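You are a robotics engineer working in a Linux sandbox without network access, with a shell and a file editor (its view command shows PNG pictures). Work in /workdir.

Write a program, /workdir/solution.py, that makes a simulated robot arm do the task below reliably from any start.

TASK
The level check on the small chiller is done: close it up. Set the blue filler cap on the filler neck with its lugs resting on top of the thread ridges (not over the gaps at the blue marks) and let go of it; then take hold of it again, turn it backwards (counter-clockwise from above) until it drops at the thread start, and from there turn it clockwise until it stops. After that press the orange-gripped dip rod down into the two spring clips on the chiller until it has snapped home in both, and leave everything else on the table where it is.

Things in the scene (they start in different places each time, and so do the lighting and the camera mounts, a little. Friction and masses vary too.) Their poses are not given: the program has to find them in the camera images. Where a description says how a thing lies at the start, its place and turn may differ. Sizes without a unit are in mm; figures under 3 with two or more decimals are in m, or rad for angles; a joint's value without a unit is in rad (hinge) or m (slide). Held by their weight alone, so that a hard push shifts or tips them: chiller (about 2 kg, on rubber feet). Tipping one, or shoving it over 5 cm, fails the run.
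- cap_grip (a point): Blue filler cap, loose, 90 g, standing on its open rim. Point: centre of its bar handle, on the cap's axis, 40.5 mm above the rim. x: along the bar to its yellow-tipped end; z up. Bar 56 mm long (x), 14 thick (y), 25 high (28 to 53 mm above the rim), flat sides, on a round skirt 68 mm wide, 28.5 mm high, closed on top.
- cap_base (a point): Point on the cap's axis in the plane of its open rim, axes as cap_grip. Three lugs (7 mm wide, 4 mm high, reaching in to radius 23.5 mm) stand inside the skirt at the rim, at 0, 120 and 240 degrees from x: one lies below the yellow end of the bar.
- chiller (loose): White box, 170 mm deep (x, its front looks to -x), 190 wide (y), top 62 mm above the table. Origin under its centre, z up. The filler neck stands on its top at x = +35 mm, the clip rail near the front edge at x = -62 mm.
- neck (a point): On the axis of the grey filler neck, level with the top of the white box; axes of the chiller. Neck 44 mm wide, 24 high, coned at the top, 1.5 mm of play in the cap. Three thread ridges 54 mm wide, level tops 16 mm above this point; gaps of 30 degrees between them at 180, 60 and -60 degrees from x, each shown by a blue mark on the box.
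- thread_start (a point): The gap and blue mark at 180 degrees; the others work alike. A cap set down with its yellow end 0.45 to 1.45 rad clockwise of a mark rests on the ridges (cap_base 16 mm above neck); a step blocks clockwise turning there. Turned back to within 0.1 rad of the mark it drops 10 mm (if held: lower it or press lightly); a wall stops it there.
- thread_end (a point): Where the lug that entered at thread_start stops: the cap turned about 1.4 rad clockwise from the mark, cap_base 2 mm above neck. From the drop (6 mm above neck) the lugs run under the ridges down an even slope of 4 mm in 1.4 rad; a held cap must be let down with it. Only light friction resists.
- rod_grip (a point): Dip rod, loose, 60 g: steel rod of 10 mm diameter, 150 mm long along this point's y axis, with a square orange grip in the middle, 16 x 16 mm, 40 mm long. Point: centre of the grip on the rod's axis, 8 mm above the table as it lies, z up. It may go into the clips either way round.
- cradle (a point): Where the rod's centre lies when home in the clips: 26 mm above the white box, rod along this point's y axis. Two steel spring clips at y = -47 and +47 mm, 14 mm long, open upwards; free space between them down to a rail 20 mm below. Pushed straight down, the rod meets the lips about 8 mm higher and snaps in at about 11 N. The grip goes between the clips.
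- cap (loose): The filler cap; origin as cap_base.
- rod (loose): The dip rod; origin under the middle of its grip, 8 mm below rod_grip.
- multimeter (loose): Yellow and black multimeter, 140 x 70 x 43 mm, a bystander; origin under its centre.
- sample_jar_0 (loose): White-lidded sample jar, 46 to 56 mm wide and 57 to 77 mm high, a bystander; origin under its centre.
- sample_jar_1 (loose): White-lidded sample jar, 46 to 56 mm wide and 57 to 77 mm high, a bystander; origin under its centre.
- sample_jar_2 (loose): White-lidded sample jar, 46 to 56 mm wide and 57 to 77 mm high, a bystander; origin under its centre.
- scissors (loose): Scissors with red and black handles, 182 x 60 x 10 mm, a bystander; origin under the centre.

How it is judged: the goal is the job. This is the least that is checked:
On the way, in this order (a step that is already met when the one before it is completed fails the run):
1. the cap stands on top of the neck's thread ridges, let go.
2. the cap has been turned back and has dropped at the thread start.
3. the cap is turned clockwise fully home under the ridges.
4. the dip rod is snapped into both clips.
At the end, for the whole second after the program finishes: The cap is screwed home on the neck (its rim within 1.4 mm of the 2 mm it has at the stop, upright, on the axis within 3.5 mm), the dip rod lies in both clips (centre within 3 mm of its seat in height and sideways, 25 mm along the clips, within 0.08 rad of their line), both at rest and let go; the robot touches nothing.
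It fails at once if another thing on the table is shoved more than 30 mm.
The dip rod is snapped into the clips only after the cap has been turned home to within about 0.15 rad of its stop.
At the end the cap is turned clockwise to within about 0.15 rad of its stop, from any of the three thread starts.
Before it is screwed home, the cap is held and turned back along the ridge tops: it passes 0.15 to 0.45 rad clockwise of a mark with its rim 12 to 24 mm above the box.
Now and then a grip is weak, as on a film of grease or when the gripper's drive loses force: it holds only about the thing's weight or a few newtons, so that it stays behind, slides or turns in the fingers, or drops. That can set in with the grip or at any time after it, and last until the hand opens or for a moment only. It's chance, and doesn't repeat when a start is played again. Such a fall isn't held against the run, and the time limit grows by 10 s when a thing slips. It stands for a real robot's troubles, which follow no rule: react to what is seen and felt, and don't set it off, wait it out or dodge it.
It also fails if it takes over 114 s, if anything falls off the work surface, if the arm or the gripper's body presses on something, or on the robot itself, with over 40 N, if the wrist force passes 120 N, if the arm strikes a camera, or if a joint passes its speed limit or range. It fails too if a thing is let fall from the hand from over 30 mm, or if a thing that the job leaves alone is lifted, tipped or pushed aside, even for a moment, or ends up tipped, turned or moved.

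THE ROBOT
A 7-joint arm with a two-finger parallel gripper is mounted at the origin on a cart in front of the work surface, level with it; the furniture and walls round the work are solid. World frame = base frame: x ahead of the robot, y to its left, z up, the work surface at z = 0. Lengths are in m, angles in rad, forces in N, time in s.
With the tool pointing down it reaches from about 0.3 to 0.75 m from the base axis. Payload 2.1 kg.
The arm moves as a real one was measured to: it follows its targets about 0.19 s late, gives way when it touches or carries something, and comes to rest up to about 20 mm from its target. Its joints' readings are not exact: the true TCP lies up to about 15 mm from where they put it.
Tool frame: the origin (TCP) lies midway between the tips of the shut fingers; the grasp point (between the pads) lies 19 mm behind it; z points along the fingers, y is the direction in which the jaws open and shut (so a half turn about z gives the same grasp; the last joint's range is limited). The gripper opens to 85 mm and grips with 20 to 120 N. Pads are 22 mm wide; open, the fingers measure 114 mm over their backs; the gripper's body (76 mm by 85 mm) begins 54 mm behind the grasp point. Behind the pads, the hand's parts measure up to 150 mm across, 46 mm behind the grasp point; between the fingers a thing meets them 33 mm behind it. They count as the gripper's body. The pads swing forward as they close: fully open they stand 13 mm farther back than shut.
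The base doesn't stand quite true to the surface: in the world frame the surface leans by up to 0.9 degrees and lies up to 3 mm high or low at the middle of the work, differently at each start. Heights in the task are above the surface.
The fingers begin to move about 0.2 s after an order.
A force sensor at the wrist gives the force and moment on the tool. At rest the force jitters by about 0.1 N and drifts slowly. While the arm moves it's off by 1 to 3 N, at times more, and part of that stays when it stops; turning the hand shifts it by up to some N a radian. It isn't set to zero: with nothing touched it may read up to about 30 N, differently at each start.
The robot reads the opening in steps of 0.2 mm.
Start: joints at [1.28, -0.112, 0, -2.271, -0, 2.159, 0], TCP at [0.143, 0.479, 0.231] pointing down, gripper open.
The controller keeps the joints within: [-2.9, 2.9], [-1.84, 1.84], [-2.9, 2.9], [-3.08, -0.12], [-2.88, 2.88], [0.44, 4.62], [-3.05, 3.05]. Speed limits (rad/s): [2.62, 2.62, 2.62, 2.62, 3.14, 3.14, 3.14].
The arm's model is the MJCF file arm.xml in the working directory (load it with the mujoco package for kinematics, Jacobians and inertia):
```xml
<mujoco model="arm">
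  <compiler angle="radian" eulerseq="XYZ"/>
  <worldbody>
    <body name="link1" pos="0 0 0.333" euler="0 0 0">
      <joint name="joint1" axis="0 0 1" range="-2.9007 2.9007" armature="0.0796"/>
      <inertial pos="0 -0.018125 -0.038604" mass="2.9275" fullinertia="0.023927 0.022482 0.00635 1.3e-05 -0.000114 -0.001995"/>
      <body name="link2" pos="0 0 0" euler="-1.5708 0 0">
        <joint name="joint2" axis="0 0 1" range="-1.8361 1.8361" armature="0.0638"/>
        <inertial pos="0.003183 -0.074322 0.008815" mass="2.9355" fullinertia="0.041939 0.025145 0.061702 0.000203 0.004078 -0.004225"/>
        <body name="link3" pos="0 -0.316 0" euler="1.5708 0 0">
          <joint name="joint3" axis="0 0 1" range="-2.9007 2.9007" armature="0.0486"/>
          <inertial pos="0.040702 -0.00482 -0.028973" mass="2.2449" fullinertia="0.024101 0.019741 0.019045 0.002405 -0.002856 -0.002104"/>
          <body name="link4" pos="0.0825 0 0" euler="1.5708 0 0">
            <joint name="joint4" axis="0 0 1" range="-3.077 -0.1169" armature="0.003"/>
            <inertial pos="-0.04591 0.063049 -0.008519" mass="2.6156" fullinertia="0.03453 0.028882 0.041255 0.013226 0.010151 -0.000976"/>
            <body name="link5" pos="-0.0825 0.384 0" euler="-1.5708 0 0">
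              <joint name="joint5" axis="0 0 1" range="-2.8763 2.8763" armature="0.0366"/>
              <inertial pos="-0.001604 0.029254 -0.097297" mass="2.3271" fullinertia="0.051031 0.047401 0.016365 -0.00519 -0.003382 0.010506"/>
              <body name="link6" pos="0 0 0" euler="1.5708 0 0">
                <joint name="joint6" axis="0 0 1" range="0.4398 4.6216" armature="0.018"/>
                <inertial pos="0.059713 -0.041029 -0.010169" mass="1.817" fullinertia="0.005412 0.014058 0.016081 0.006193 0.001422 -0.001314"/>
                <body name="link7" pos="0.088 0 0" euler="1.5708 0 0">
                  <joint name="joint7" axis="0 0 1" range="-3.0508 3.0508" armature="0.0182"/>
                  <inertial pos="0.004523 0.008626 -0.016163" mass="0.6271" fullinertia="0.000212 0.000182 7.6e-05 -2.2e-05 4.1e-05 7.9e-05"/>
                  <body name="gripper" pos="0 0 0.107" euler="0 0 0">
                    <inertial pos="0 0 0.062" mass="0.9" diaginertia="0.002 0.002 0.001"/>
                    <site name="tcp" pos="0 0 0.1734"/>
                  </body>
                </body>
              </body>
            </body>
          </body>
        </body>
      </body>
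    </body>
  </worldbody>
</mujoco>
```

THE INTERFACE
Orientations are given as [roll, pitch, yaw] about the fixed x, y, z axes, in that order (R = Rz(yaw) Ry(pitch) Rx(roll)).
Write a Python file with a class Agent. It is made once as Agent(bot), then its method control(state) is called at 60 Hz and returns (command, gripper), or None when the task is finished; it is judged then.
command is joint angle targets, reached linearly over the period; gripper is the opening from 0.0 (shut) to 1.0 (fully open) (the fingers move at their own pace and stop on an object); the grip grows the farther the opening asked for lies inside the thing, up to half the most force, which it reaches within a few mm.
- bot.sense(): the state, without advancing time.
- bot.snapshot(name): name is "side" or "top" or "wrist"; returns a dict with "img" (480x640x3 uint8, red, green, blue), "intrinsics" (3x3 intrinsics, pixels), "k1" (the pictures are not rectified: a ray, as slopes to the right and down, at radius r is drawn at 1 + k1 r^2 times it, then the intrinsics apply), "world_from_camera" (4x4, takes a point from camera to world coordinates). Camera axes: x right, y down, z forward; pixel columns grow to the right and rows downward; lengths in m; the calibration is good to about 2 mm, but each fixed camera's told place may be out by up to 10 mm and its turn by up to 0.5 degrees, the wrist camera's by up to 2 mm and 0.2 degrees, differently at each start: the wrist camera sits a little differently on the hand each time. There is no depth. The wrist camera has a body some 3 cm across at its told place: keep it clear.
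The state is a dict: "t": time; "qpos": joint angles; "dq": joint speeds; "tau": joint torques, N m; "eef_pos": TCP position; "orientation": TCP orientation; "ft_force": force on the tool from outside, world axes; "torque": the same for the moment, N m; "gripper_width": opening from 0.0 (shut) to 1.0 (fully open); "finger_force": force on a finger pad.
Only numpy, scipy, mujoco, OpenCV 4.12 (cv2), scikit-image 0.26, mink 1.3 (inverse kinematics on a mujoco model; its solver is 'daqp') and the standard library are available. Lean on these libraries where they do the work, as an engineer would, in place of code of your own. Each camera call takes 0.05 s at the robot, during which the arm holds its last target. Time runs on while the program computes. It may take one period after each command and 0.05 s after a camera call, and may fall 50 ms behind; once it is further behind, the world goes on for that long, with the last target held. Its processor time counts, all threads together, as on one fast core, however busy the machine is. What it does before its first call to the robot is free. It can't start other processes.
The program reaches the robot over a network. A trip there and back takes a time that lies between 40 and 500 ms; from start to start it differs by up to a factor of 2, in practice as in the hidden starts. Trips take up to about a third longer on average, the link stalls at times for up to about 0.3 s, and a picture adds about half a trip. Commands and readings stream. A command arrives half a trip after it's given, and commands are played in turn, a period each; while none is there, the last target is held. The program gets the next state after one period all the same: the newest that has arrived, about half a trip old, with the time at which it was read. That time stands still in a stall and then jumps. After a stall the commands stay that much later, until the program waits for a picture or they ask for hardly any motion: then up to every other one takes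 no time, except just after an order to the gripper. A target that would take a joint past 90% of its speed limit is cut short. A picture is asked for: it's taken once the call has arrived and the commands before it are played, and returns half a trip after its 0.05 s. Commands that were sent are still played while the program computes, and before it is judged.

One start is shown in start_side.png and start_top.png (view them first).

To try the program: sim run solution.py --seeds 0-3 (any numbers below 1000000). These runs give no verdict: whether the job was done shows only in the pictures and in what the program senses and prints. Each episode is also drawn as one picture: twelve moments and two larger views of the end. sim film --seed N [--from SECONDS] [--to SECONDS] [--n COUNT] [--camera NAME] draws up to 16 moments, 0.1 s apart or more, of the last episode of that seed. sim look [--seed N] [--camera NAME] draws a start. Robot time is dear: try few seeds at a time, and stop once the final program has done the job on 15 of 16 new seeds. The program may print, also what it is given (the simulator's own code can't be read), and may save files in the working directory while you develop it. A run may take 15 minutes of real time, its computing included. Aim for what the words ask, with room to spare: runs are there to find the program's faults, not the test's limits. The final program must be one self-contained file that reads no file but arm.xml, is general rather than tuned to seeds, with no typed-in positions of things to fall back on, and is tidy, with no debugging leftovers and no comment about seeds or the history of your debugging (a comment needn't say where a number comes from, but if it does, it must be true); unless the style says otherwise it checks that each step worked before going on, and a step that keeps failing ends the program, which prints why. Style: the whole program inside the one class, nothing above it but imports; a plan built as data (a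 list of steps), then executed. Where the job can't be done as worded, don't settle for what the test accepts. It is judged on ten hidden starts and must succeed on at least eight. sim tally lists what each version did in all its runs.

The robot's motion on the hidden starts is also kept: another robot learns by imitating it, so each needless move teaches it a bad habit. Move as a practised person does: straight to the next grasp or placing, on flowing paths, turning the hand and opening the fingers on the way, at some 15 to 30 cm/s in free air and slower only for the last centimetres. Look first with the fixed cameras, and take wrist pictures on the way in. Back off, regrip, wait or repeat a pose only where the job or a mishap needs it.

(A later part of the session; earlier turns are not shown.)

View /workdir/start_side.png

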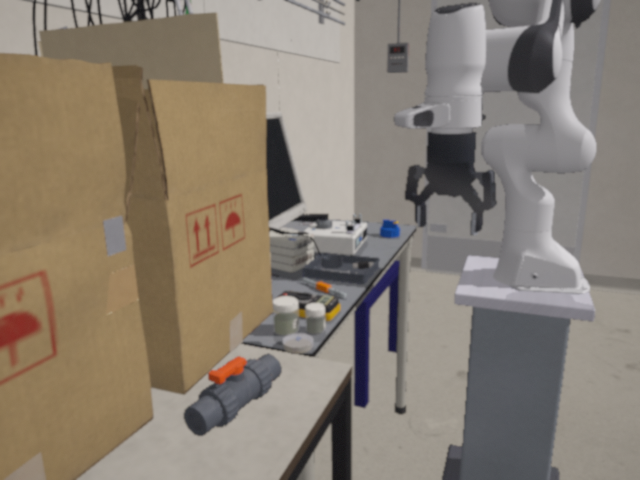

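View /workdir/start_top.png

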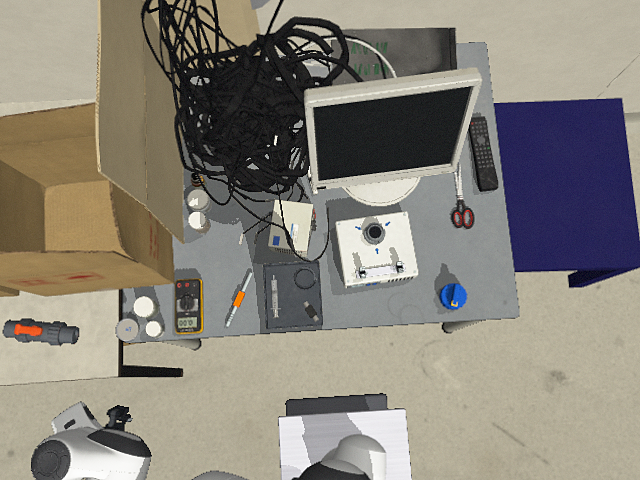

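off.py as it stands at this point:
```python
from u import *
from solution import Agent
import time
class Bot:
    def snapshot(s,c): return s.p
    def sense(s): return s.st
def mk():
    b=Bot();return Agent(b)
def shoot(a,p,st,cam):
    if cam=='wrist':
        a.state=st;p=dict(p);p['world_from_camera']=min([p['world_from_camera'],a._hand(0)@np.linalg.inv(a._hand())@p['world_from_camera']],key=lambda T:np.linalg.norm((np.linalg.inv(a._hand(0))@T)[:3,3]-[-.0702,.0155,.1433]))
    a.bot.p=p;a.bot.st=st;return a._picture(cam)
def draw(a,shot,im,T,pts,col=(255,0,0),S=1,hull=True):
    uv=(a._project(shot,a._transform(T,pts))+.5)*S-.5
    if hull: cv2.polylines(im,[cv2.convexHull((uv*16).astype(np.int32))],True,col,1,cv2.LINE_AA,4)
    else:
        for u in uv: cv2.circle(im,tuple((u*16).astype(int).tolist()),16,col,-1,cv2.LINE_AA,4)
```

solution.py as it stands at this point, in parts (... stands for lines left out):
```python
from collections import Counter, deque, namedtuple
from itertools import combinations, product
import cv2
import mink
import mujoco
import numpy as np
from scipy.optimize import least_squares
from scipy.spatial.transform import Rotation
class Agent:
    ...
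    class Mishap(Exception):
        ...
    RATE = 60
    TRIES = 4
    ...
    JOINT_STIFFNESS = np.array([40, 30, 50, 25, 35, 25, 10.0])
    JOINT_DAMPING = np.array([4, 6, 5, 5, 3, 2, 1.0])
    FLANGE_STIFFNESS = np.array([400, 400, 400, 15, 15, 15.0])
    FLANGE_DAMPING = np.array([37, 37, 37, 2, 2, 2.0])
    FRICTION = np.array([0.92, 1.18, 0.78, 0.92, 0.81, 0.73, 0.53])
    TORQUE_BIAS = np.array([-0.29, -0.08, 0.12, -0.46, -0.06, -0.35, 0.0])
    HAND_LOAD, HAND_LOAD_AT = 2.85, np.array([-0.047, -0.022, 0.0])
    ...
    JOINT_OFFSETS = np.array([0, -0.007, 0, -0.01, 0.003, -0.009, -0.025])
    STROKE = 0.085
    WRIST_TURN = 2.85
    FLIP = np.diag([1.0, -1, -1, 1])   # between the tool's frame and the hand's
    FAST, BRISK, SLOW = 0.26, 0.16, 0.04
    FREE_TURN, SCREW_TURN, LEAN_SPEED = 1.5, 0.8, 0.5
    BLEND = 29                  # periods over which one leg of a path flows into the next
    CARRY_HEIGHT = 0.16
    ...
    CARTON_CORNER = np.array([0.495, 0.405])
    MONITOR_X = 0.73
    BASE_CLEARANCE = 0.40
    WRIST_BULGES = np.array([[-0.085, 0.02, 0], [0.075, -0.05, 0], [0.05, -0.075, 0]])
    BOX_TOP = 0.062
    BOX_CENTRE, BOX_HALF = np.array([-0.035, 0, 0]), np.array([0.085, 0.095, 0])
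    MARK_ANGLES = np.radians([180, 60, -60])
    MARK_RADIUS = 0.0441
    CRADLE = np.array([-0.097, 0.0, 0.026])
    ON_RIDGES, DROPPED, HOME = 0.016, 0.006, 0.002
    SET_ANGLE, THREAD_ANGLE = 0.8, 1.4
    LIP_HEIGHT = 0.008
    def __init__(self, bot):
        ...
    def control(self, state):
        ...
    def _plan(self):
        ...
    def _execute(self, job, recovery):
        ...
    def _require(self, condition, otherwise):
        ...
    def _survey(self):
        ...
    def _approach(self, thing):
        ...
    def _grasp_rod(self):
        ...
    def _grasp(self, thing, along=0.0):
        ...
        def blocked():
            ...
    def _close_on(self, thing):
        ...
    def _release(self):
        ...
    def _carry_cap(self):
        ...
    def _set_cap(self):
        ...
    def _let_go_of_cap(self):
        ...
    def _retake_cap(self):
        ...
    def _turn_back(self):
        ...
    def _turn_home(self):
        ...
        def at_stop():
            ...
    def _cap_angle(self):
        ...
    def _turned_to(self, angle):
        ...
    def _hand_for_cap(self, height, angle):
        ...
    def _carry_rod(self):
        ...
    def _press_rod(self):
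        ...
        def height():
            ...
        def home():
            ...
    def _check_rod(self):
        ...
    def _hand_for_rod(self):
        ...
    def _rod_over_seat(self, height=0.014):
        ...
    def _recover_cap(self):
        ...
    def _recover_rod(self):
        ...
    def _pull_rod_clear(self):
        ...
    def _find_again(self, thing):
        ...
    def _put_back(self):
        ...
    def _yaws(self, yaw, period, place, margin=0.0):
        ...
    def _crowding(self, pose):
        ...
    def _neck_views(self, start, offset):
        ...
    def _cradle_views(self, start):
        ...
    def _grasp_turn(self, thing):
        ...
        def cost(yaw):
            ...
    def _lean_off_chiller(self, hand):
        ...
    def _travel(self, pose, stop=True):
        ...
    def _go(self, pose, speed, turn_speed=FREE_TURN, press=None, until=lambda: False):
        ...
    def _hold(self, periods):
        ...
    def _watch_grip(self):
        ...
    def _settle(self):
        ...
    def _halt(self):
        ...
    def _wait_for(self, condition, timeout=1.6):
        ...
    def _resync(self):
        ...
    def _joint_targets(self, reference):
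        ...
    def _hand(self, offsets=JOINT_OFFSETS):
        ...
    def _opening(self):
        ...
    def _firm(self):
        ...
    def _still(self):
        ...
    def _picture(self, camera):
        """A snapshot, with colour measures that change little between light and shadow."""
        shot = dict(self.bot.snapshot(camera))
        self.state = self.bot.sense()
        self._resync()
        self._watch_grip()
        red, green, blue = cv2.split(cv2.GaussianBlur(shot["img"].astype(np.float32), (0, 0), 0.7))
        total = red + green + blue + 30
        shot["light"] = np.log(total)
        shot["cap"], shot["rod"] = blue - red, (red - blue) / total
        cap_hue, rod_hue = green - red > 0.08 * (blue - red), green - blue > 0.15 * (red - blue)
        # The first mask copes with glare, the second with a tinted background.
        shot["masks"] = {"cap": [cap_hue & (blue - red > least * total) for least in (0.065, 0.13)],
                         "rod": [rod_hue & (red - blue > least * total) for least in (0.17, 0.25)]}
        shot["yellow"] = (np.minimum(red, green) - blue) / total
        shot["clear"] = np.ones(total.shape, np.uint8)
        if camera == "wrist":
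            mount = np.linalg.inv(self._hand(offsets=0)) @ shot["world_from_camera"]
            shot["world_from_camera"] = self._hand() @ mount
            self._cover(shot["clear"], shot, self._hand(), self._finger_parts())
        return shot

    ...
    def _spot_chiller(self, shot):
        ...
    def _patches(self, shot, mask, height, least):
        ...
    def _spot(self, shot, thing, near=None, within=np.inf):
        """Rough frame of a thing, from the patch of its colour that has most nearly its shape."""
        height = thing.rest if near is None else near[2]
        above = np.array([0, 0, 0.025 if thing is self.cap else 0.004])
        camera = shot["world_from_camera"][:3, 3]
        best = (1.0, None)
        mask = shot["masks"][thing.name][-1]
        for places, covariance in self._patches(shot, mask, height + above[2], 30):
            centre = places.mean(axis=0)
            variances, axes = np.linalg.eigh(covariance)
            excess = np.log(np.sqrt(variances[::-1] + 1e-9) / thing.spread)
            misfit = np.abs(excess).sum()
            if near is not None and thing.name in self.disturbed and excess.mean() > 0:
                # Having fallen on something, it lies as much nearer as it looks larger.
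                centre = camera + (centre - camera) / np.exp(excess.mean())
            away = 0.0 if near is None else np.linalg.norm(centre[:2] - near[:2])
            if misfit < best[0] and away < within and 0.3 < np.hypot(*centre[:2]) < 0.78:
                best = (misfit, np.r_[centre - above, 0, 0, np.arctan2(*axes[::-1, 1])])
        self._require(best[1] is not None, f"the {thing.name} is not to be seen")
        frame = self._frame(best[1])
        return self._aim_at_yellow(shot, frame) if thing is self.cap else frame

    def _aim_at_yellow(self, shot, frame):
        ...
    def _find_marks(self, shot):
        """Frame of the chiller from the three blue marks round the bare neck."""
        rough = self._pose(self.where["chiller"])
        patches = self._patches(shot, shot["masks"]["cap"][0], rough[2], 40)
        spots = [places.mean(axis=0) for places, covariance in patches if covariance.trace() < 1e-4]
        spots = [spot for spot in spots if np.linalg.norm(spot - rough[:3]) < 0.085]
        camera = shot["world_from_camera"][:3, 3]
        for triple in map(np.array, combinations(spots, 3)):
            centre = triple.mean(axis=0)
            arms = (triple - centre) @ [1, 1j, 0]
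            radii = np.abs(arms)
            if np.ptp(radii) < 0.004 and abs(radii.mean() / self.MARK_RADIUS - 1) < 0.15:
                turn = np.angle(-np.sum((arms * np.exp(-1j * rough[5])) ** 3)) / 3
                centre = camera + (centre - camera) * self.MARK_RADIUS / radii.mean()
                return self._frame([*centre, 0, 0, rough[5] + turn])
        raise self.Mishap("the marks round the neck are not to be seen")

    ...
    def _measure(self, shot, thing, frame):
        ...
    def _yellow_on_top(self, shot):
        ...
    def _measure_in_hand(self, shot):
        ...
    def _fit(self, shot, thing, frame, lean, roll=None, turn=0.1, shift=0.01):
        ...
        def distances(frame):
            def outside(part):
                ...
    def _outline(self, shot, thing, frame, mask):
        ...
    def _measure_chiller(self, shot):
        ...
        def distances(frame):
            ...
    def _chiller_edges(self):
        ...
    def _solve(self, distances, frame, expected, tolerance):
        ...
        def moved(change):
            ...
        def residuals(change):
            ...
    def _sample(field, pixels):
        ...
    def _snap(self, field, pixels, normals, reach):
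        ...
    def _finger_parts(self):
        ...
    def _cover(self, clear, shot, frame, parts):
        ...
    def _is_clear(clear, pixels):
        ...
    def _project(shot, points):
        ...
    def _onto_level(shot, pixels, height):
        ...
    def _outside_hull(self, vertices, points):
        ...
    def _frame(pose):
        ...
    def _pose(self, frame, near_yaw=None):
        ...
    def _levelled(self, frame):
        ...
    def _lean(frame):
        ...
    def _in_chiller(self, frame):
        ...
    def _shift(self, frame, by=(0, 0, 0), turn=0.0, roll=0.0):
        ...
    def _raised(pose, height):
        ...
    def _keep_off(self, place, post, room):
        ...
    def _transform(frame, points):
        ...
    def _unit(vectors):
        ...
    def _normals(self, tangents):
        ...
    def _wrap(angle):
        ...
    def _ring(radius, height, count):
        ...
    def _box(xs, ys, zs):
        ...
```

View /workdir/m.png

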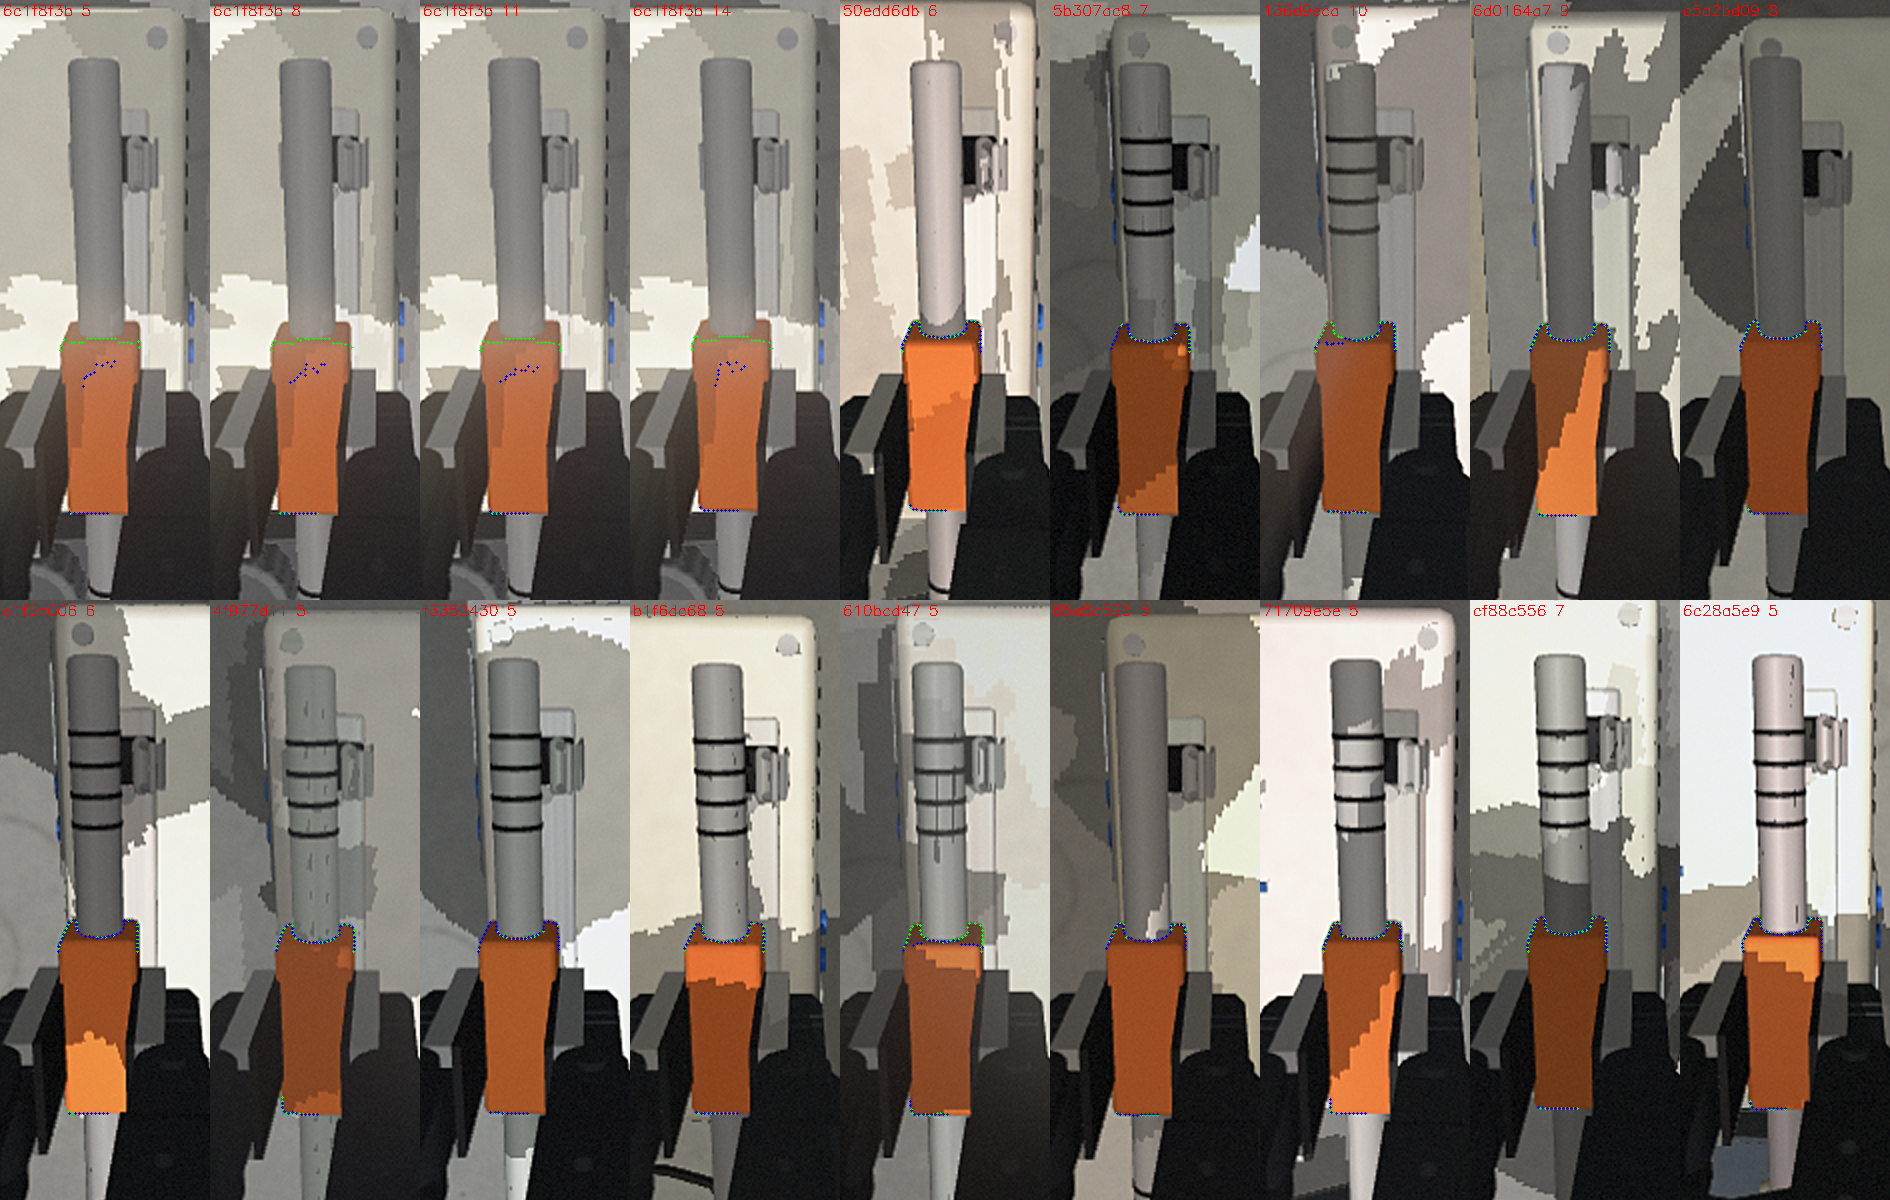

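```bash
cd /workdir && cat > t21.py <<'E'
from off import *
import os
ims=[]
for f in sorted(glob.glob('d/r_*.pkl'),key=os.path.getmtime)[::-1]:
    if '14065' in f: continue
    log,pics,ev=pickle.load(open(f,'rb'))
    m=np.min([p['img'] for p in pics if p['cam']=='wrist'],axis=0)
    im=cv2.resize(m,(320,240));cv2.putText(im,f[4:12],(2,15),0,.5,(255,0,0));ims.append(im)
    if '6c1f' in f:
        im=pics[5]['img']
        for y in range(255,350,6): print(y,im[y,262],im[y,280],im[y,296],im[y,250],im[y,315])
while len(ims)%6: ims.append(ims[0]*0)
save('m.png',np.vstack([np.hstack(ims[i:i+6]) for i in range(0,len(ims),6)]))
E
python t21.py
```

View /workdir/m.png

```text
255 [239 236 225] [153 149 141] [201 196 189] [240 236 224] [161 156 145]
261 [240 237 225] [156 150 141] [142  98  77] [239 236 224] [163 156 144]
267 [214 189 161] [154 149 143] [148 110  90] [241 236 224] [228 224 211]
273 [176 125  98] [177 122  94] [176 119  93] [242 239 228] [228 224 211]
279 [172 117  88] [194 127  91] [180 117  88] [243 240 227] [229 224 211]
285 [173 111  83] [188 117  79] [183 114  83] [124 120 113] [228 225 213]
291 [157 103  75] [190 114  75] [186 110  74] [131 127 120] [242 239 227]
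297 [92 75 61] [192 114  75] [75 68 57] [128 123 119] [69 62 57]
303 [80 68 62] [191 111  69] [49 53 49] [122 119 115] [68 61 55]
309 [71 60 54] [189 107  61] [60 56 53] [125 122 116] [62 56 54]
315 [66 60 52] [188 107  62] [61 54 47] [74 68 60] [57 50 48]
321 [59 52 48] [186 103  59] [57 46 43] [71 64 56] [59 51 51]
327 [54 47 43] [188 105  60] [58 50 48] [69 61 56] [53 49 44]
333 [53 48 41] [187 102  59] [66 58 54] [71 63 56] [57 52 51]
339 [52 47 43] [184  97  53] [63 52 50] [65 59 54] [57 50 50]
345 [64 52 42] [187 101  58] [50 45 42] [60 52 50] [46 40 36]
```

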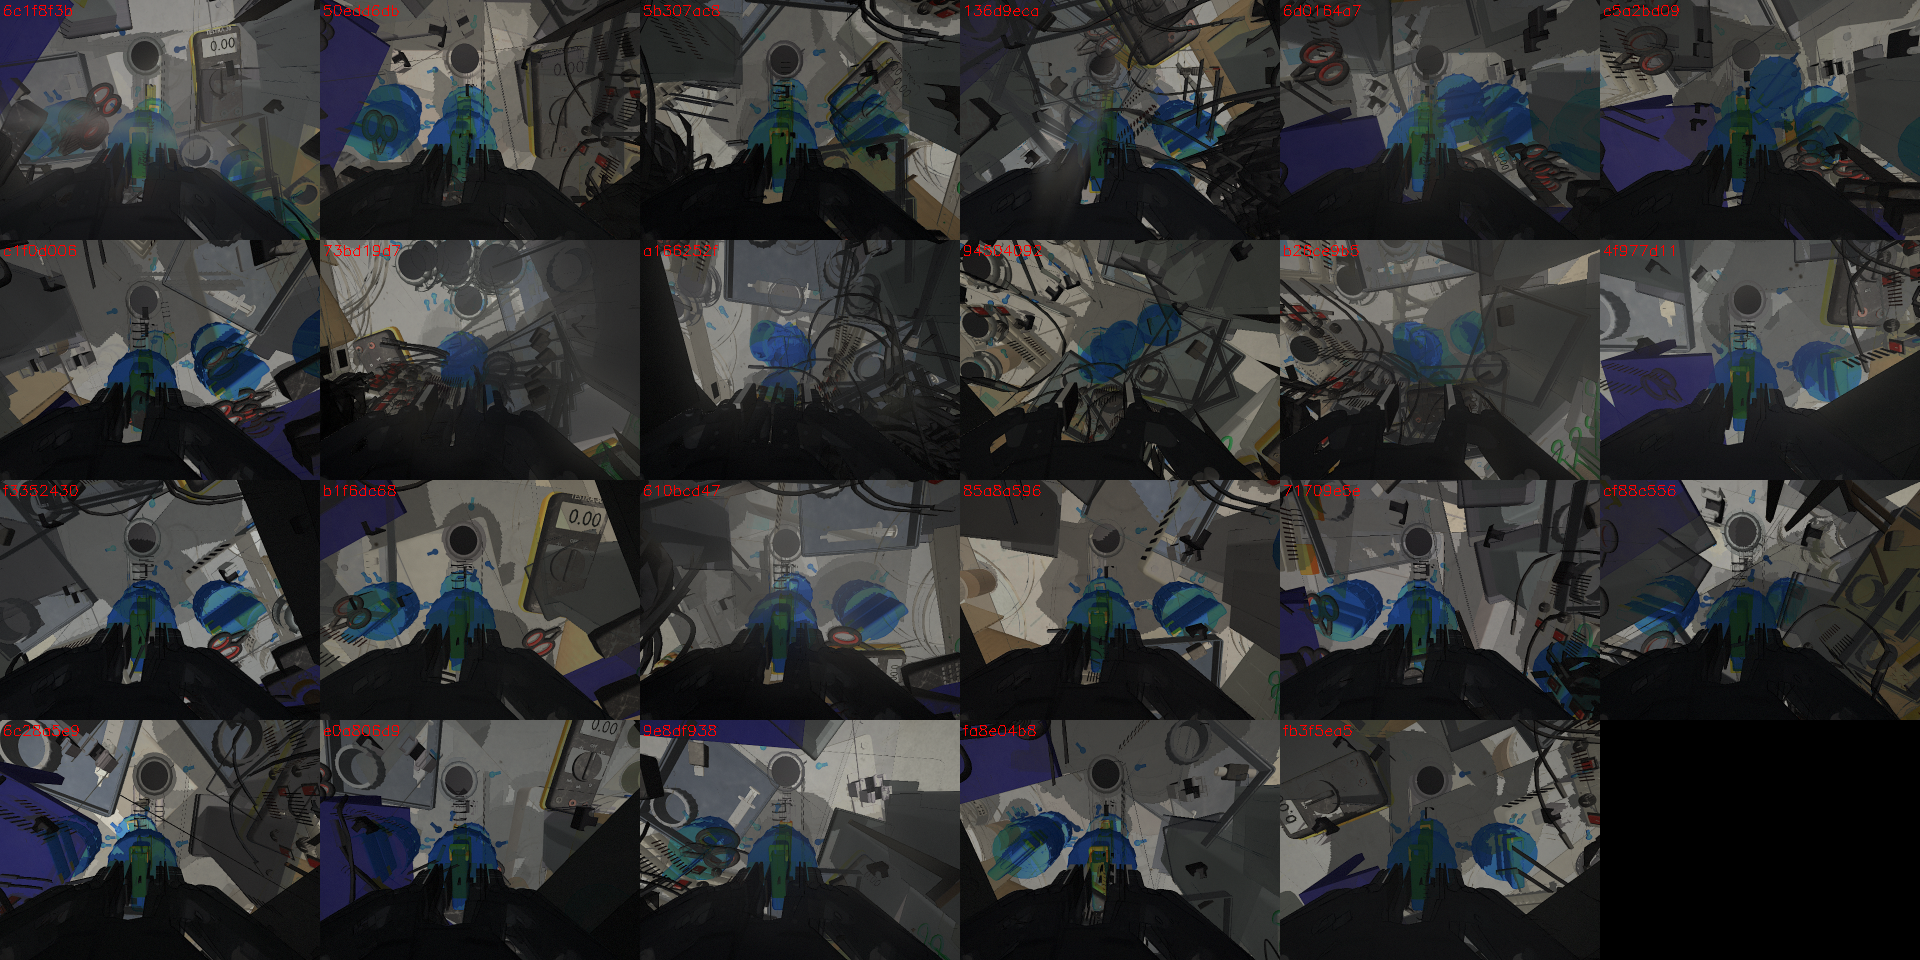

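```bash
cd /workdir && nproc && cat > t22.py <<'E'
import os,sys
os.environ['OMP_NUM_THREADS']='1';os.environ['OPENBLAS_NUM_THREADS']='1'
from off import *
from multiprocessing import Pool
BAD=('14065','73bd','a166','9450','b26c')
def veil(img,rng):
    y,x=np.mgrid[:480,:640];c=rng.uniform([200,130],[380,330]);t=rng.uniform(0,3.14);sa,sb=rng.uniform(50,150),rng.uniform(25,70)
    u=(x-c[0])*np.cos(t)+(y-c[1])*np.sin(t);v=-(x-c[0])*np.sin(t)+(y-c[1])*np.cos(t)
    al=(rng.uniform(.3,.6)*np.exp(-.5*((u/sa)**2+(v/sb)**2)))[...,None]
    H=cv2.GaussianBlur(img.astype(np.float32),(0,0),rng.uniform(15,40))*rng.uniform(1,1.2)+rng.uniform(0,25)
    return np.clip(img*(1-al)+al*H+rng.normal(0,1,img.shape),0,255).astype(np.uint8)
def run(p,img):
    p=dict(p,img=img);a=mk();a.where={n:v.copy() for n,v in p['before'].items()};s=shoot(a,p,p['st'],'wrist');st=p['step'];th=a.rod if 'rod' in st else a.cap
    a.goal=p['goal'].copy()
    try:
        if st.startswith('approach'):
            a._measure(s,th,a._spot(s,th,a.where[th.name][:3,3],within=.06));return [a.where[th.name]]
        if st.startswith('carry'):
            a.held=th;a.in_hand=p['in_hand'];a._measure_in_hand(s)
            if th is a.cap: a.where['chiller']=a._find_marks(s)
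            a._measure_chiller(s);return [a.where[th.name],a.where['chiller']]
        if st.startswith('let'): return [a._fit(s,th,a.where['cap'],lean=.01,turn=.003)]
        a._measure_chiller(s);return [np.linalg.inv(a.where['chiller'])@a._fit(s,th,a.where['rod'],lean=.005)]
    except a.Mishap as e: return str(e)
def job(f):
    log,pics,ev=pickle.load(open(f,'rb'));out=[];a=mk();dist=set()
    for i,p in enumerate(pics):
        if p['step'].startswith('find') and '6c1f' not in f: dist.add(p['step'][5:])
        if p['cam']!='wrist' or p['step'].startswith(('find','pull')) or (p['step'].startswith('approach') and p['step'][9:] in dist): continue
        if len(sys.argv)>1 and not any(w in p['step'] for w in sys.argv[1:]): continue
        t=time.time();r0=run(p,p['img']);t=time.time()-t;rng=np.random.default_rng([i,int(f[4:12],16)])
        if isinstance(r0,str): out.append((p['step'],f[4:12],i,-1,r0));continue
        if p['step'].startswith('carry'):
            a.state=p['st'];l=a._lean(np.linalg.inv(a._hand())@r0[0])
            if l>.03: out.append((p['step'],f[4:12],i,-1,'clean pitch %.2f'%l))
        if p['step']=='check rod':
            d=(r0[0][:3,3]-a.CRADLE)*1e3
            if abs(d[2])>2 or abs(d[0])>2: out.append((p['step'],f[4:12],i,-1,'clean off %s'%d.round(1)))
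        if '6c1f' in f or '136d' in f or '610b' in f: continue
        for k in range(int(os.environ.get('K',6))):
            r=run(p,veil(p['img'],rng))
            if not isinstance(r,str):
                r=np.max([np.abs(a._pose(np.linalg.inv(A)@B,0)) for A,B in zip(r0,r)],axis=0)
            out.append((p['step'],f[4:12],i,k,r))
    return out
if __name__=='__main__':
    R=sum(Pool().map(job,[f for f in sorted(glob.glob('d/r_*.pkl')) if not any(b in f for b in BAD[:1])]),[])
    for st in sorted({r[0] for r in R}):
        rows=[r for r in R if r[0]==st];ok=np.array([r[4] for r in rows if not isinstance(r[4],str)])
        bad=[r for r in rows if isinstance(r[4],str) or r[4][:2].max()>.0015 or r[4][2]>.003 or r[4][3:].max()>.06]
        print('==',st,len(rows),'bad',len(bad),'p95',(np.percentile(ok,95,axis=0)*1e3).round(1))
        for r in bad[:10]: print('   ',*r[1:4],r[4] if isinstance(r[4],str) else (r[4]*1e3).round(1))
E
time python t22.py
```

```text
4
== approach cap 120 bad 8 p95 [ 0.1  0.   0.2  0.6  0.4 60.4]
    4f977d11 1 3 [ 0.1  0.   0.2  0.1  0.1 86.2]
    6c28a5e9 1 2 [ 0.   0.   0.1  0.   0.1 79.3]
    9e8df938 1 2 [ 0.1  0.   0.1  0.1  0.1 63.5]
    a166252f 1 2 [ 0.   0.   0.   0.1  0.3 75.5]
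    b1f6dc68 1 5 [ 0.1  0.   0.2  0.3  0.1 64.7]
    cf88c556 1 4 [ 0.1  0.   0.2  0.3  0.2 60.3]
    e0a806d9 1 5 [ 0.   0.   0.   0.1  0.  60.6]
    fa8e04b8 1 5 [ 0.1  0.   0.2  0.3  0.2 60.4]
== approach rod 96 bad 8 p95 [0.1 0.  0.3 0.3 0.2 1.5]
    4f977d11 4 3 the rod is not to be seen
    4f977d11 4 5 the rod is not to be seen
    5b307ac8 6 2 the rod is not to be seen
    9e8df938 4 5 the rod is not to be seen
    b1f6dc68 4 0 the rod is not to be seen
    b1f6dc68 4 2 the rod is not to be seen
    e0a806d9 4 5 the rod is not to be seen
    fa8e04b8 4 4 the rod is not to be seen
== carry cap 104 bad 4 p95 [0.1 0.1 0.2 1.6 1.7 0.8]
    73bd19d7 2 -1 the cap has slid in the fingers
    85a8a596 2 2 the marks round the neck are not to be seen
    85a8a596 2 3 the marks round the neck are not to be seen
    a166252f 2 -1 no outline in sight fits the cap
== carry rod 100 bad 11 p95 [0.3 0.1 0.5 1.3 2.4 0.7]
    6c1f8f3b 5 -1 the rod has slid in the fingers
    6c1f8f3b 8 -1 the rod has slid in the fingers
    6c1f8f3b 11 -1 the rod has slid in the fingers
    9e8df938 5 1 [  3.8   0.9   1.6   1.1 282.7   0.6]
    e0a806d9 5 5 the rod has slid in the fingers
    fa8e04b8 5 0 the rod has slid in the fingers
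    fa8e04b8 5 1 the rod has slid in the fingers
    fa8e04b8 5 2 the rod has slid in the fingers
    fa8e04b8 5 4 the rod has slid in the fingers
    fa8e04b8 5 5 the rod has slid in the fingers
== check rod 103 bad 1 p95 [0.2 0.1 0.6 2.2 1.7 2.4]
    fa8e04b8 10 -1 clean off [-1.  -1.7  5.2]
== let go of cap 90 bad 0 p95 [0.1 0.1 0.1 2.6 1.6 0.6]

real	0m21.385s
user	1m14.786s
sys	0m1.394s
```

```bash
cd /workdir && cp solution.py sol_bak2.py && python - <<'E'
s=open('solution.py').read()
def r(a,b):
    global s
    assert s.count(a)==1,a
    s=s.replace(a,b)
r('''        # The first mask copes with glare, the second with a tinted background.
        shot["masks"] = {"cap": [cap_hue & (blue - red > least * total) for least in (0.065, 0.13)],
                         "rod": [rod_hue & (red - blue > least * total) for least in (0.17, 0.25)]}
''','''        # The loose masks cope with glare and a smudged lens, the strict ones with a tinted scene.
        shot["masks"] = {
            "cap": [cap_hue & (blue - red > least * total) for least in (0.04, 0.065, 0.13)],
            "rod": [rod_hue & (red - blue > least * total) for least in (0.09, 0.17, 0.25)]}
''')
r('''        rod_hue''' if 0 else '''        cap_hue, rod_hue = green - red > 0.08 * (blue - red), green - blue > 0.15 * (red - blue)
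''','''        cap_hue = green - red > 0.08 * (blue - red)
        rod_hue = (green - blue > 0.15 * (red - blue)) & (red - green > 0.45 * (red - blue))
''')
r('''        mask = shot["masks"][thing.name][-1]
        for places, covariance in self._patches(shot, mask, height + above[2], 30):
''','''        patches = [patch for mask in shot["masks"][thing.name]
                   for patch in self._patches(shot, mask, height + above[2], 30)]
        for places, covariance in patches:
''')
r('''        patches = self._patches(shot, shot["masks"]["cap"][0], rough[2], 40)
        spots = [places.mean(axis=0) for places, covariance in patches if covariance.trace() < 1e-4]
        spots = [spot for spot in spots if np.linalg.norm(spot - rough[:3]) < 0.085]
''','''        spots = [places.mean(axis=0) for mask in shot["masks"]["cap"]
                 for places, covariance in self._patches(shot, mask, rough[2], 40)
                 if covariance.trace() < 1e-4]
        spots = [spot for spot in spots if np.linalg.norm(spot - rough[:3]) < 0.085]
''')
open('solution.py','w').write(s)
E
python t22.py; ls t*.py; grep -l "look" t*.py
```

```text
== approach cap 120 bad 9 p95 [ 0.1  0.1  0.3  0.6  0.3 61.3]
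    4f977d11 1 3 [ 0.   0.   0.2  0.1  0.2 86.9]
    5b307ac8 1 4 [ 0.   0.   0.1  0.2  0.4 62.4]
    6c28a5e9 1 2 [ 0.   0.1  0.4  0.6  0.1 80. ]
    6d0164a7 1 1 [ 0.   0.   0.   0.   0.  62.5]
    94504092 1 3 [ 0.   0.   0.1  0.6  0.  60.3]
    a166252f 1 2 [ 0.   0.   0.1  0.2  0.1 69.8]
    b1f6dc68 1 5 [ 0.1  0.   0.1  0.5  0.1 64.3]
    e0a806d9 1 5 [ 0.1  0.   0.1  0.3  0.1 61.2]
    fa8e04b8 1 5 [ 0.   0.   0.   0.3  0.2 60.4]
== approach rod 96 bad 0 p95 [0.1 0.  0.4 0.5 0.2 1.6]
== carry cap 104 bad 2 p95 [0.2 0.1 1.  2.8 2.2 2.3]
    73bd19d7 2 -1 the cap has slid in the fingers
    a166252f 2 -1 no outline in sight fits the cap
== carry rod 97 bad 6 p95 [0.2 0.1 0.4 1.3 1.7 0.5]
    fa8e04b8 5 0 the rod has slid in the fingers
    fa8e04b8 5 1 the rod has slid in the fingers
    fa8e04b8 5 2 the rod has slid in the fingers
    fa8e04b8 5 4 the rod has slid in the fingers
    fa8e04b8 5 5 the rod has slid in the fingers
    fa8e04b8 8 -1 the rod has slid in the fingers
== check rod 103 bad 1 p95 [0.2 0.1 0.5 1.9 1.7 2.4]
    fa8e04b8 10 -1 clean off [-1.  -1.8  5.3]
== let go of cap 90 bad 0 p95 [0.1 0.1 0.1 3.3 2.5 0.8]
t1.py
t10.py
t11.py
t12.py
t13.py
t2.py
t20.py
t21.py
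t22.py
t3.py
t4.py
t5.py
t6.py
t7.py
t8.py
t9.py
t9b.py
t1.py
t2.py
```

```bash
cd /workdir && cat t2.py; cat u.py; ls pics | grep -i look | head -5; ls d | head -50
```

```text
from off import *
P=pickle.load(open('d/P.pkl','rb'))
for i in list(range(1,7))+list(range(9,45)):
    a=mk();p=dict(P['top']);p['img']=cv2.imread(f'pics/look_{i}.png')[...,::-1].copy()
    s=shoot(a,p,P['st'],'top');o=[]
    for th,lv in((a.cap,.025),(a.rod,.012)):
        r=[]
        for pl,cov in a._patches(s,s['masks'][th.name][0],lv,30):
            c=pl.mean(0)
            if .3<np.hypot(*c[:2])<.78: r.append((np.abs(np.log(np.sqrt(np.linalg.eigvalsh(cov)[::-1]+1e-9)/th.spread)).sum(),*c[:2]))
        o.append(np.round(sorted(r)[:2],2).tolist())
    print(i,[x[0] for x in o[0]],o[1])
import numpy as np, cv2, pickle, glob
np.set_printoptions(precision=4,suppress=True,linewidth=160)
def proj(p,X):
    T=p['world_from_camera'];K=p['intrinsics']
    c=(np.asarray(X)-T[:3,3])@T[:3,:3]; s=c[...,:2]/c[...,2:]
    s=s*(1+p['k1']*(s**2).sum(-1,keepdims=True))
    return s*K[0,0]+K[:2,2]
def ortho(p,z,x0,x1,y0,y1,res):
    xs=np.arange(x1,x0,-res);ys=np.arange(y1,y0,-res)
    X,Y=np.meshgrid(xs,ys,indexing='ij')
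    uv=proj(p,np.stack([X,Y,np.full_like(X,z)],-1)).astype(np.float32)
    return cv2.remap(p['img'],uv[...,0],uv[...,1],cv2.INTER_CUBIC)
def ray(p,uv):
    T=p['world_from_camera'];K=p['intrinsics']
    d=(np.asarray(uv,float)-K[:2,2])/K[0,0]; s=d.copy()
    for _ in range(8): s=d/(1+p['k1']*(s**2).sum(-1,keepdims=True))
    return T[:3,3],np.concatenate([s,np.ones_like(s[...,:1])],-1)@T[:3,:3].T
def hit(p,uv,z):
    o,d=ray(p,uv); return o+d*((z-o[2])/d[...,2:])
def save(n,im): cv2.imwrite(n,im[...,::-1])
def plot(name,panels,W=1800,H=190):
    cols=[(220,0,0),(0,150,0),(0,0,230),(0,0,0),(200,120,0),(160,0,200),(0,170,170)]
    out=[]
    t0=min(np.min(p[1]) for p in panels);t1=max(np.max(p[1]) for p in panels)
    for title,t,Y in panels:
        Y=np.asarray(Y,float).reshape(len(t),-1);im=np.full((H,W,3),255,np.uint8)
        lo,hi=np.nanmin(Y),np.nanmax(Y);hi+=1e-9
        fx=lambda t:60+(t-t0)/(t1-t0)*(W-70); fy=lambda y:H-15-(y-lo)/(hi-lo)*(H-25)
        st=10**np.floor(np.log10((hi-lo)/2)); st*= 1 if (hi-lo)/st<7 else 2 if (hi-lo)/st<14 else 5
        for y in np.arange(np.ceil(lo/st)*st,hi,st):
            cv2.line(im,(60,int(fy(y))),(W,int(fy(y))),(220,220,220));cv2.putText(im,'%.4g'%round(y,6),(2,int(fy(y))+4),0,.4,(0,0,0))
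        for x in np.arange(np.ceil(t0),t1,1):
            cv2.line(im,(int(fx(x)),0),(int(fx(x)),H),(225,225,225));cv2.putText(im,'%d'%x,(int(fx(x)),H-2),0,.35,(0,0,0))
        for k in range(Y.shape[1]): cv2.polylines(im,[np.c_[fx(np.asarray(t)),fy(Y[:,k])].astype(np.int32)],False,cols[k%7],1,cv2.LINE_AA)
        cv2.putText(im,title,(70,14),0,.5,(0,0,0));im[-1]=0;out.append(im)
    save(name,np.vstack(out))
look_1.png
look_10.png
look_11.png
look_12.png
look_13.png
P.pkl
p0_1799213874458.pkl
p0_1799213874753.pkl
p1.pkl
p2_0.22.pkl
p2_0.23.pkl
p2_0.26.pkl
r_136d9eca.pkl
r_14065ba5.pkl
r_4f977d11.pkl
r_50edd6db.pkl
r_5b307ac8.pkl
r_610bcd47.pkl
r_6c1f8f3b.pkl
r_6c28a5e9.pkl
r_6d0164a7.pkl
r_71709e5e.pkl
r_73bd19d7.pkl
r_85a8a596.pkl
r_94504092.pkl
r_9e8df938.pkl
r_a166252f.pkl
r_b1f6dc68.pkl
r_b26ce9b5.pkl
r_c1f0d006.pkl
r_c5a2bd09.pkl
r_cf88c556.pkl
r_e0a806d9.pkl
r_f3352430.pkl
r_fa8e04b8.pkl
r_fb3f5ea5.pkl
```

```bash
cd /workdir && cat > t23.py <<'E'
import os
os.environ['OMP_NUM_THREADS']='1';os.environ['OPENBLAS_NUM_THREADS']='1'
from off import *
from t22 import veil
import sol_bak2
from multiprocessing import Pool
P=pickle.load(open('d/P.pkl','rb'))
def surv(cls,p,img):
    a=cls(Bot());s=shoot(a,dict(p,img=img),P['st'],'top');o=[]
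    for f in (lambda:a._spot_chiller(s),lambda:a._spot(s,a.cap),lambda:a._spot(s,a.rod)):
        try: o.append(a._pose(f(),0))
        except a.Mishap: o.append(np.full(6,9.))
    return np.array(o)
def job(x):
    i,p=x;out=[]
    r0=surv(sol_bak2.Agent,p,p['img']);rng=np.random.default_rng(i)
    for k in range(4):
        img=veil(p['img'],rng) if k else p['img']
        for n,cls in (('old',sol_bak2.Agent),('new',Agent)):
            d=surv(cls,p,img)-r0;e=np.linalg.norm(d[:,:2],axis=1);y=np.abs([d[0,5],(d[1,5]+np.pi)%(2*np.pi)-np.pi,(d[2,5]+np.pi/2)%np.pi-np.pi/2])
            if e.max()>.008 or y.max()>.3: out.append('%d %d %s %s %s'%(i,k,n,e,y))
    return out
L=[dict(P['top'],img=cv2.imread(f'pics/look_{i}.png')[...,::-1].copy()) for i in list(range(1,7))+list(range(9,45))]
L+=[{k:v for k,v in pickle.load(open(f,'rb'))[1][0].items() if k in('img','intrinsics','k1','world_from_camera')} for f in sorted(glob.glob('d/r_*.pkl'))]
print(len(L));print('\n'.join(sum(Pool().map(job,list(enumerate(L))),[])))
E
time python t23.py
```

```text
66
3 0 new [ 0.      0.0001 12.6315] [0.     0.0045 1.0573]
3 1 new [0.     0.0001 0.8218] [0.     0.0063 1.5049]
3 2 new [ 0.      0.     12.6315] [0.     0.0055 1.0573]
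3 3 new [0.     0.0002 0.822 ] [0.     0.0223 1.5081]
4 0 new [ 0.      0.0005 12.1827] [0.     0.0119 0.7678]
4 1 new [ 0.      0.0005 12.1827] [0.     0.0146 0.7678]
4 2 new [ 0.      0.0004 12.1827] [0.     0.0142 0.7678]
4 3 new [0.     0.0002 0.2112] [0.     0.003  0.2193]
6 0 new [0.     0.     0.0064] [0.     0.     0.3003]
7 0 new [0.     0.0006 0.1715] [0.     0.0075 0.6234]
7 1 new [ 0.      0.0006 12.6555] [0.     0.0078 0.4152]
7 2 new [ 0.      0.0006 12.6555] [0.     0.0068 0.4152]
7 3 new [ 0.      0.0006 12.6555] [0.     0.0065 0.4152]
8 0 new [ 0.      0.0005 12.661 ] [0.     0.0406 0.9632]
8 1 new [0.     0.0003 0.7799] [0.     0.0494 1.2862]
8 2 new [ 0.0046  0.0005 12.661 ] [0.06   0.0473 0.9632]
8 3 new [ 0.      0.0003 12.661 ] [0.     0.0576 0.9632]
11 0 new [ 0.      0.0001 12.1702] [0.     0.0064 0.2203]
11 1 new [ 0.      0.0001 12.1702] [0.     0.0039 0.2203]
11 2 new [ 0.      0.0001 12.1702] [0.     0.0074 0.2203]
11 3 new [0.     0.0002 0.22  ] [0.     0.003  0.5974]
14 0 new [0.     0.0005 0.8684] [0.     0.016  0.7585]
14 1 new [0.     0.0005 0.868 ] [0.     0.0099 0.7797]
14 2 new [ 0.      0.0005 12.7291] [0.     0.0185 1.3341]
14 3 new [0.     0.0006 0.879 ] [0.     0.0189 0.9735]
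15 0 new [ 0.      0.0003 12.6709] [0.     0.0075 1.039 ]
15 1 new [ 0.      0.0004 12.6709] [0.    0.018 1.039]
15 2 new [0.     0.0003 0.792 ] [0.     0.0371 0.6708]
15 3 new [ 0.      0.0003 12.6709] [0.     0.0169 1.039 ]
16 2 new [0.     0.0006 0.1841] [0.     0.0038 1.0321]
21 0 new [ 0.      0.0008 12.6901] [0.     0.0028 0.4188]
21 1 new [ 0.004   0.0008 12.6901] [0.     0.0024 0.4188]
21 2 new [ 0.004   0.0005 12.6901] [0.     0.0065 0.4188]
21 3 new [ 0.      0.0008 12.6901] [0.     0.0021 0.4188]
23 0 new [ 0.      0.     12.1808] [0.     0.     0.5413]
23 1 new [ 0.      0.0001 12.1808] [0.     0.0047 0.5413]
23 2 new [ 0.      0.0001 12.1808] [0.     0.     0.5413]
23 3 old [ 0.      0.0003 12.1808] [0.     0.0027 0.5413]
23 3 new [ 0.      0.0003 12.1808] [0.     0.0027 0.5413]
27 0 new [ 0.      0.0001 12.1799] [0.     0.0044 0.2325]
27 1 new [ 0.0021  0.0001 12.1799] [0.06   0.0058 0.2325]
27 2 new [ 0.0021  0.0001 12.1799] [0.06   0.0008 0.2325]
27 3 new [ 0.      0.     12.1799] [0.     0.0003 0.2325]
30 0 new [0.     0.0001 0.221 ] [0.     0.0006 0.1829]
30 1 new [0.     0.0002 0.227 ] [0.     0.0238 0.0692]
30 2 new [0.     0.0001 0.2208] [0.     0.0057 0.1894]
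30 3 new [0.     0.0002 0.2211] [0.     0.0028 0.2075]
31 0 new [0.     0.0006 0.8314] [0.     0.0066 0.9051]
31 1 new [0.     0.0005 0.8318] [0.     0.0083 0.9198]
31 2 new [0.     0.0003 0.8399] [0.     0.012  0.7759]
31 3 new [0.     0.0004 0.8315] [0.     0.0219 0.9028]
32 1 old [ 0.      0.     12.2217] [0.     0.0004 0.4812]
32 1 new [0.     0.0003 0.2301] [0.     0.0014 0.1575]
32 3 new [0.     0.0004 0.232 ] [0.     0.0032 0.2138]
33 1 new [0.004  0.0007 0.009 ] [0.     0.0776 0.2658]
34 1 old [0.     0.0145 0.    ] [0.     0.4426 0.    ]
35 0 new [ 0.      0.0001 12.1771] [0.     0.012  0.4802]
35 1 new [0.     0.0001 0.2322] [0.     0.0092 0.8913]
35 2 new [ 0.      0.0003 12.1771] [0.     0.0288 0.4802]
35 3 new [0.     0.0001 0.2214] [0.     0.0088 0.8954]
36 0 new [0.     0.0001 0.1973] [0.     0.0033 1.4122]
36 1 new [0.     0.0001 0.19  ] [0.     0.005  1.2345]
36 2 new [0.     0.0001 0.1893] [0.     0.0059 1.2797]
36 3 new [0.     0.0001 0.1972] [0.     0.0066 1.4014]
37 0 new [0.     0.0005 0.8332] [0.     0.0052 1.5101]
37 1 new [ 0.      0.0003 12.7303] [0.     0.0034 1.3177]
37 2 new [ 0.      0.0005 12.7303] [0.     0.022  1.3177]
37 3 new [0.     0.0005 0.8332] [0.     0.0075 1.5066]
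44 1 old [ 0.      0.     12.1475] [0.     0.0003 0.4278]
46 0 new [ 0.      0.     12.6659] [0.     0.     0.3663]
46 1 new [ 0.      0.0001 12.6659] [0.     0.0031 0.3663]
46 2 new [ 0.      0.0001 12.6659] [0.     0.004  0.3663]
46 3 new [0.     0.0001 0.873 ] [0.     0.0058 1.2917]
47 0 new [ 0.      0.0004 12.6175] [0.     0.0497 0.8774]
47 1 new [ 0.      0.0004 12.6175] [0.     0.0621 0.8774]
47 2 new [0.     0.0004 0.7953] [0.     0.0308 1.0406]
47 3 new [ 0.      0.0004 12.6175] [0.     0.0452 0.8774]
49 0 new [ 0.      0.0004 12.1607] [0.     0.0119 0.7532]
49 1 new [ 0.      0.0004 12.1607] [0.     0.0121 0.7532]
49 2 new [ 0.      0.0004 12.1607] [0.     0.0107 0.7532]
49 3 new [ 0.      0.0003 12.1607] [0.     0.0022 0.7532]
52 0 new [0.     0.0003 0.8108] [0.     0.0055 0.685 ]
52 1 new [0.     0.0003 0.8106] [0.     0.0272 0.6706]
52 2 new [0.     0.0001 0.8109] [0.     0.01   0.6739]
52 3 new [0.     0.0003 0.8108] [0.     0.0038 0.6886]
53 0 new [ 0.      0.0006 12.6618] [0.     0.0121 0.4836]
53 1 new [ 0.      0.0003 12.6618] [0.     0.0002 0.4836]
53 2 new [ 0.      0.0006 12.6618] [0.     0.0103 0.4836]
53 3 new [ 0.      0.0002 12.6618] [0.     0.0009 0.4836]
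55 0 new [0.     0.0001 0.8235] [0.     0.001  1.5235]
55 1 new [ 0.0021  0.0002 12.6269] [0.06   0.0003 1.1034]
55 2 new [ 0.      0.0001 12.6269] [0.     0.0014 1.1034]
55 3 new [ 0.0021  0.0002 12.6269] [0.06   0.0288 1.1034]
56 0 new [0.     0.0006 0.8678] [0.     0.0289 0.9849]
56 1 new [0.     0.0006 0.8681] [0.     0.0275 0.992 ]
56 2 new [ 0.      0.0006 12.6931] [0.     0.0301 1.3763]
56 3 new [0.     0.0005 0.8675] [0.     0.0273 0.9715]
61 1 new [0.     0.0007 0.0067] [0.     0.0248 0.3368]
62 0 new [0.     0.     0.0097] [0.     0.     0.2224]
62 1 new [0.     0.0002 0.0102] [0.     0.004  0.2218]
62 2 new [0.     0.0005 0.0098] [0.     0.0139 0.2295]
62 3 new [0.     0.0003 0.0097] [0.     0.006  0.2224]
63 0 new [0.     0.0001 0.225 ] [0.     0.0032 0.5912]
63 1 new [ 0.      0.0001 12.1539] [0.     0.0024 0.1765]
63 2 new [ 0.      0.0002 12.1539] [0.     0.0105 0.1765]
63 3 new [ 0.      0.0001 12.1539] [0.     0.0042 0.1765]

real	0m24.429s
user	1m15.249s
sys	0m1.520s
```

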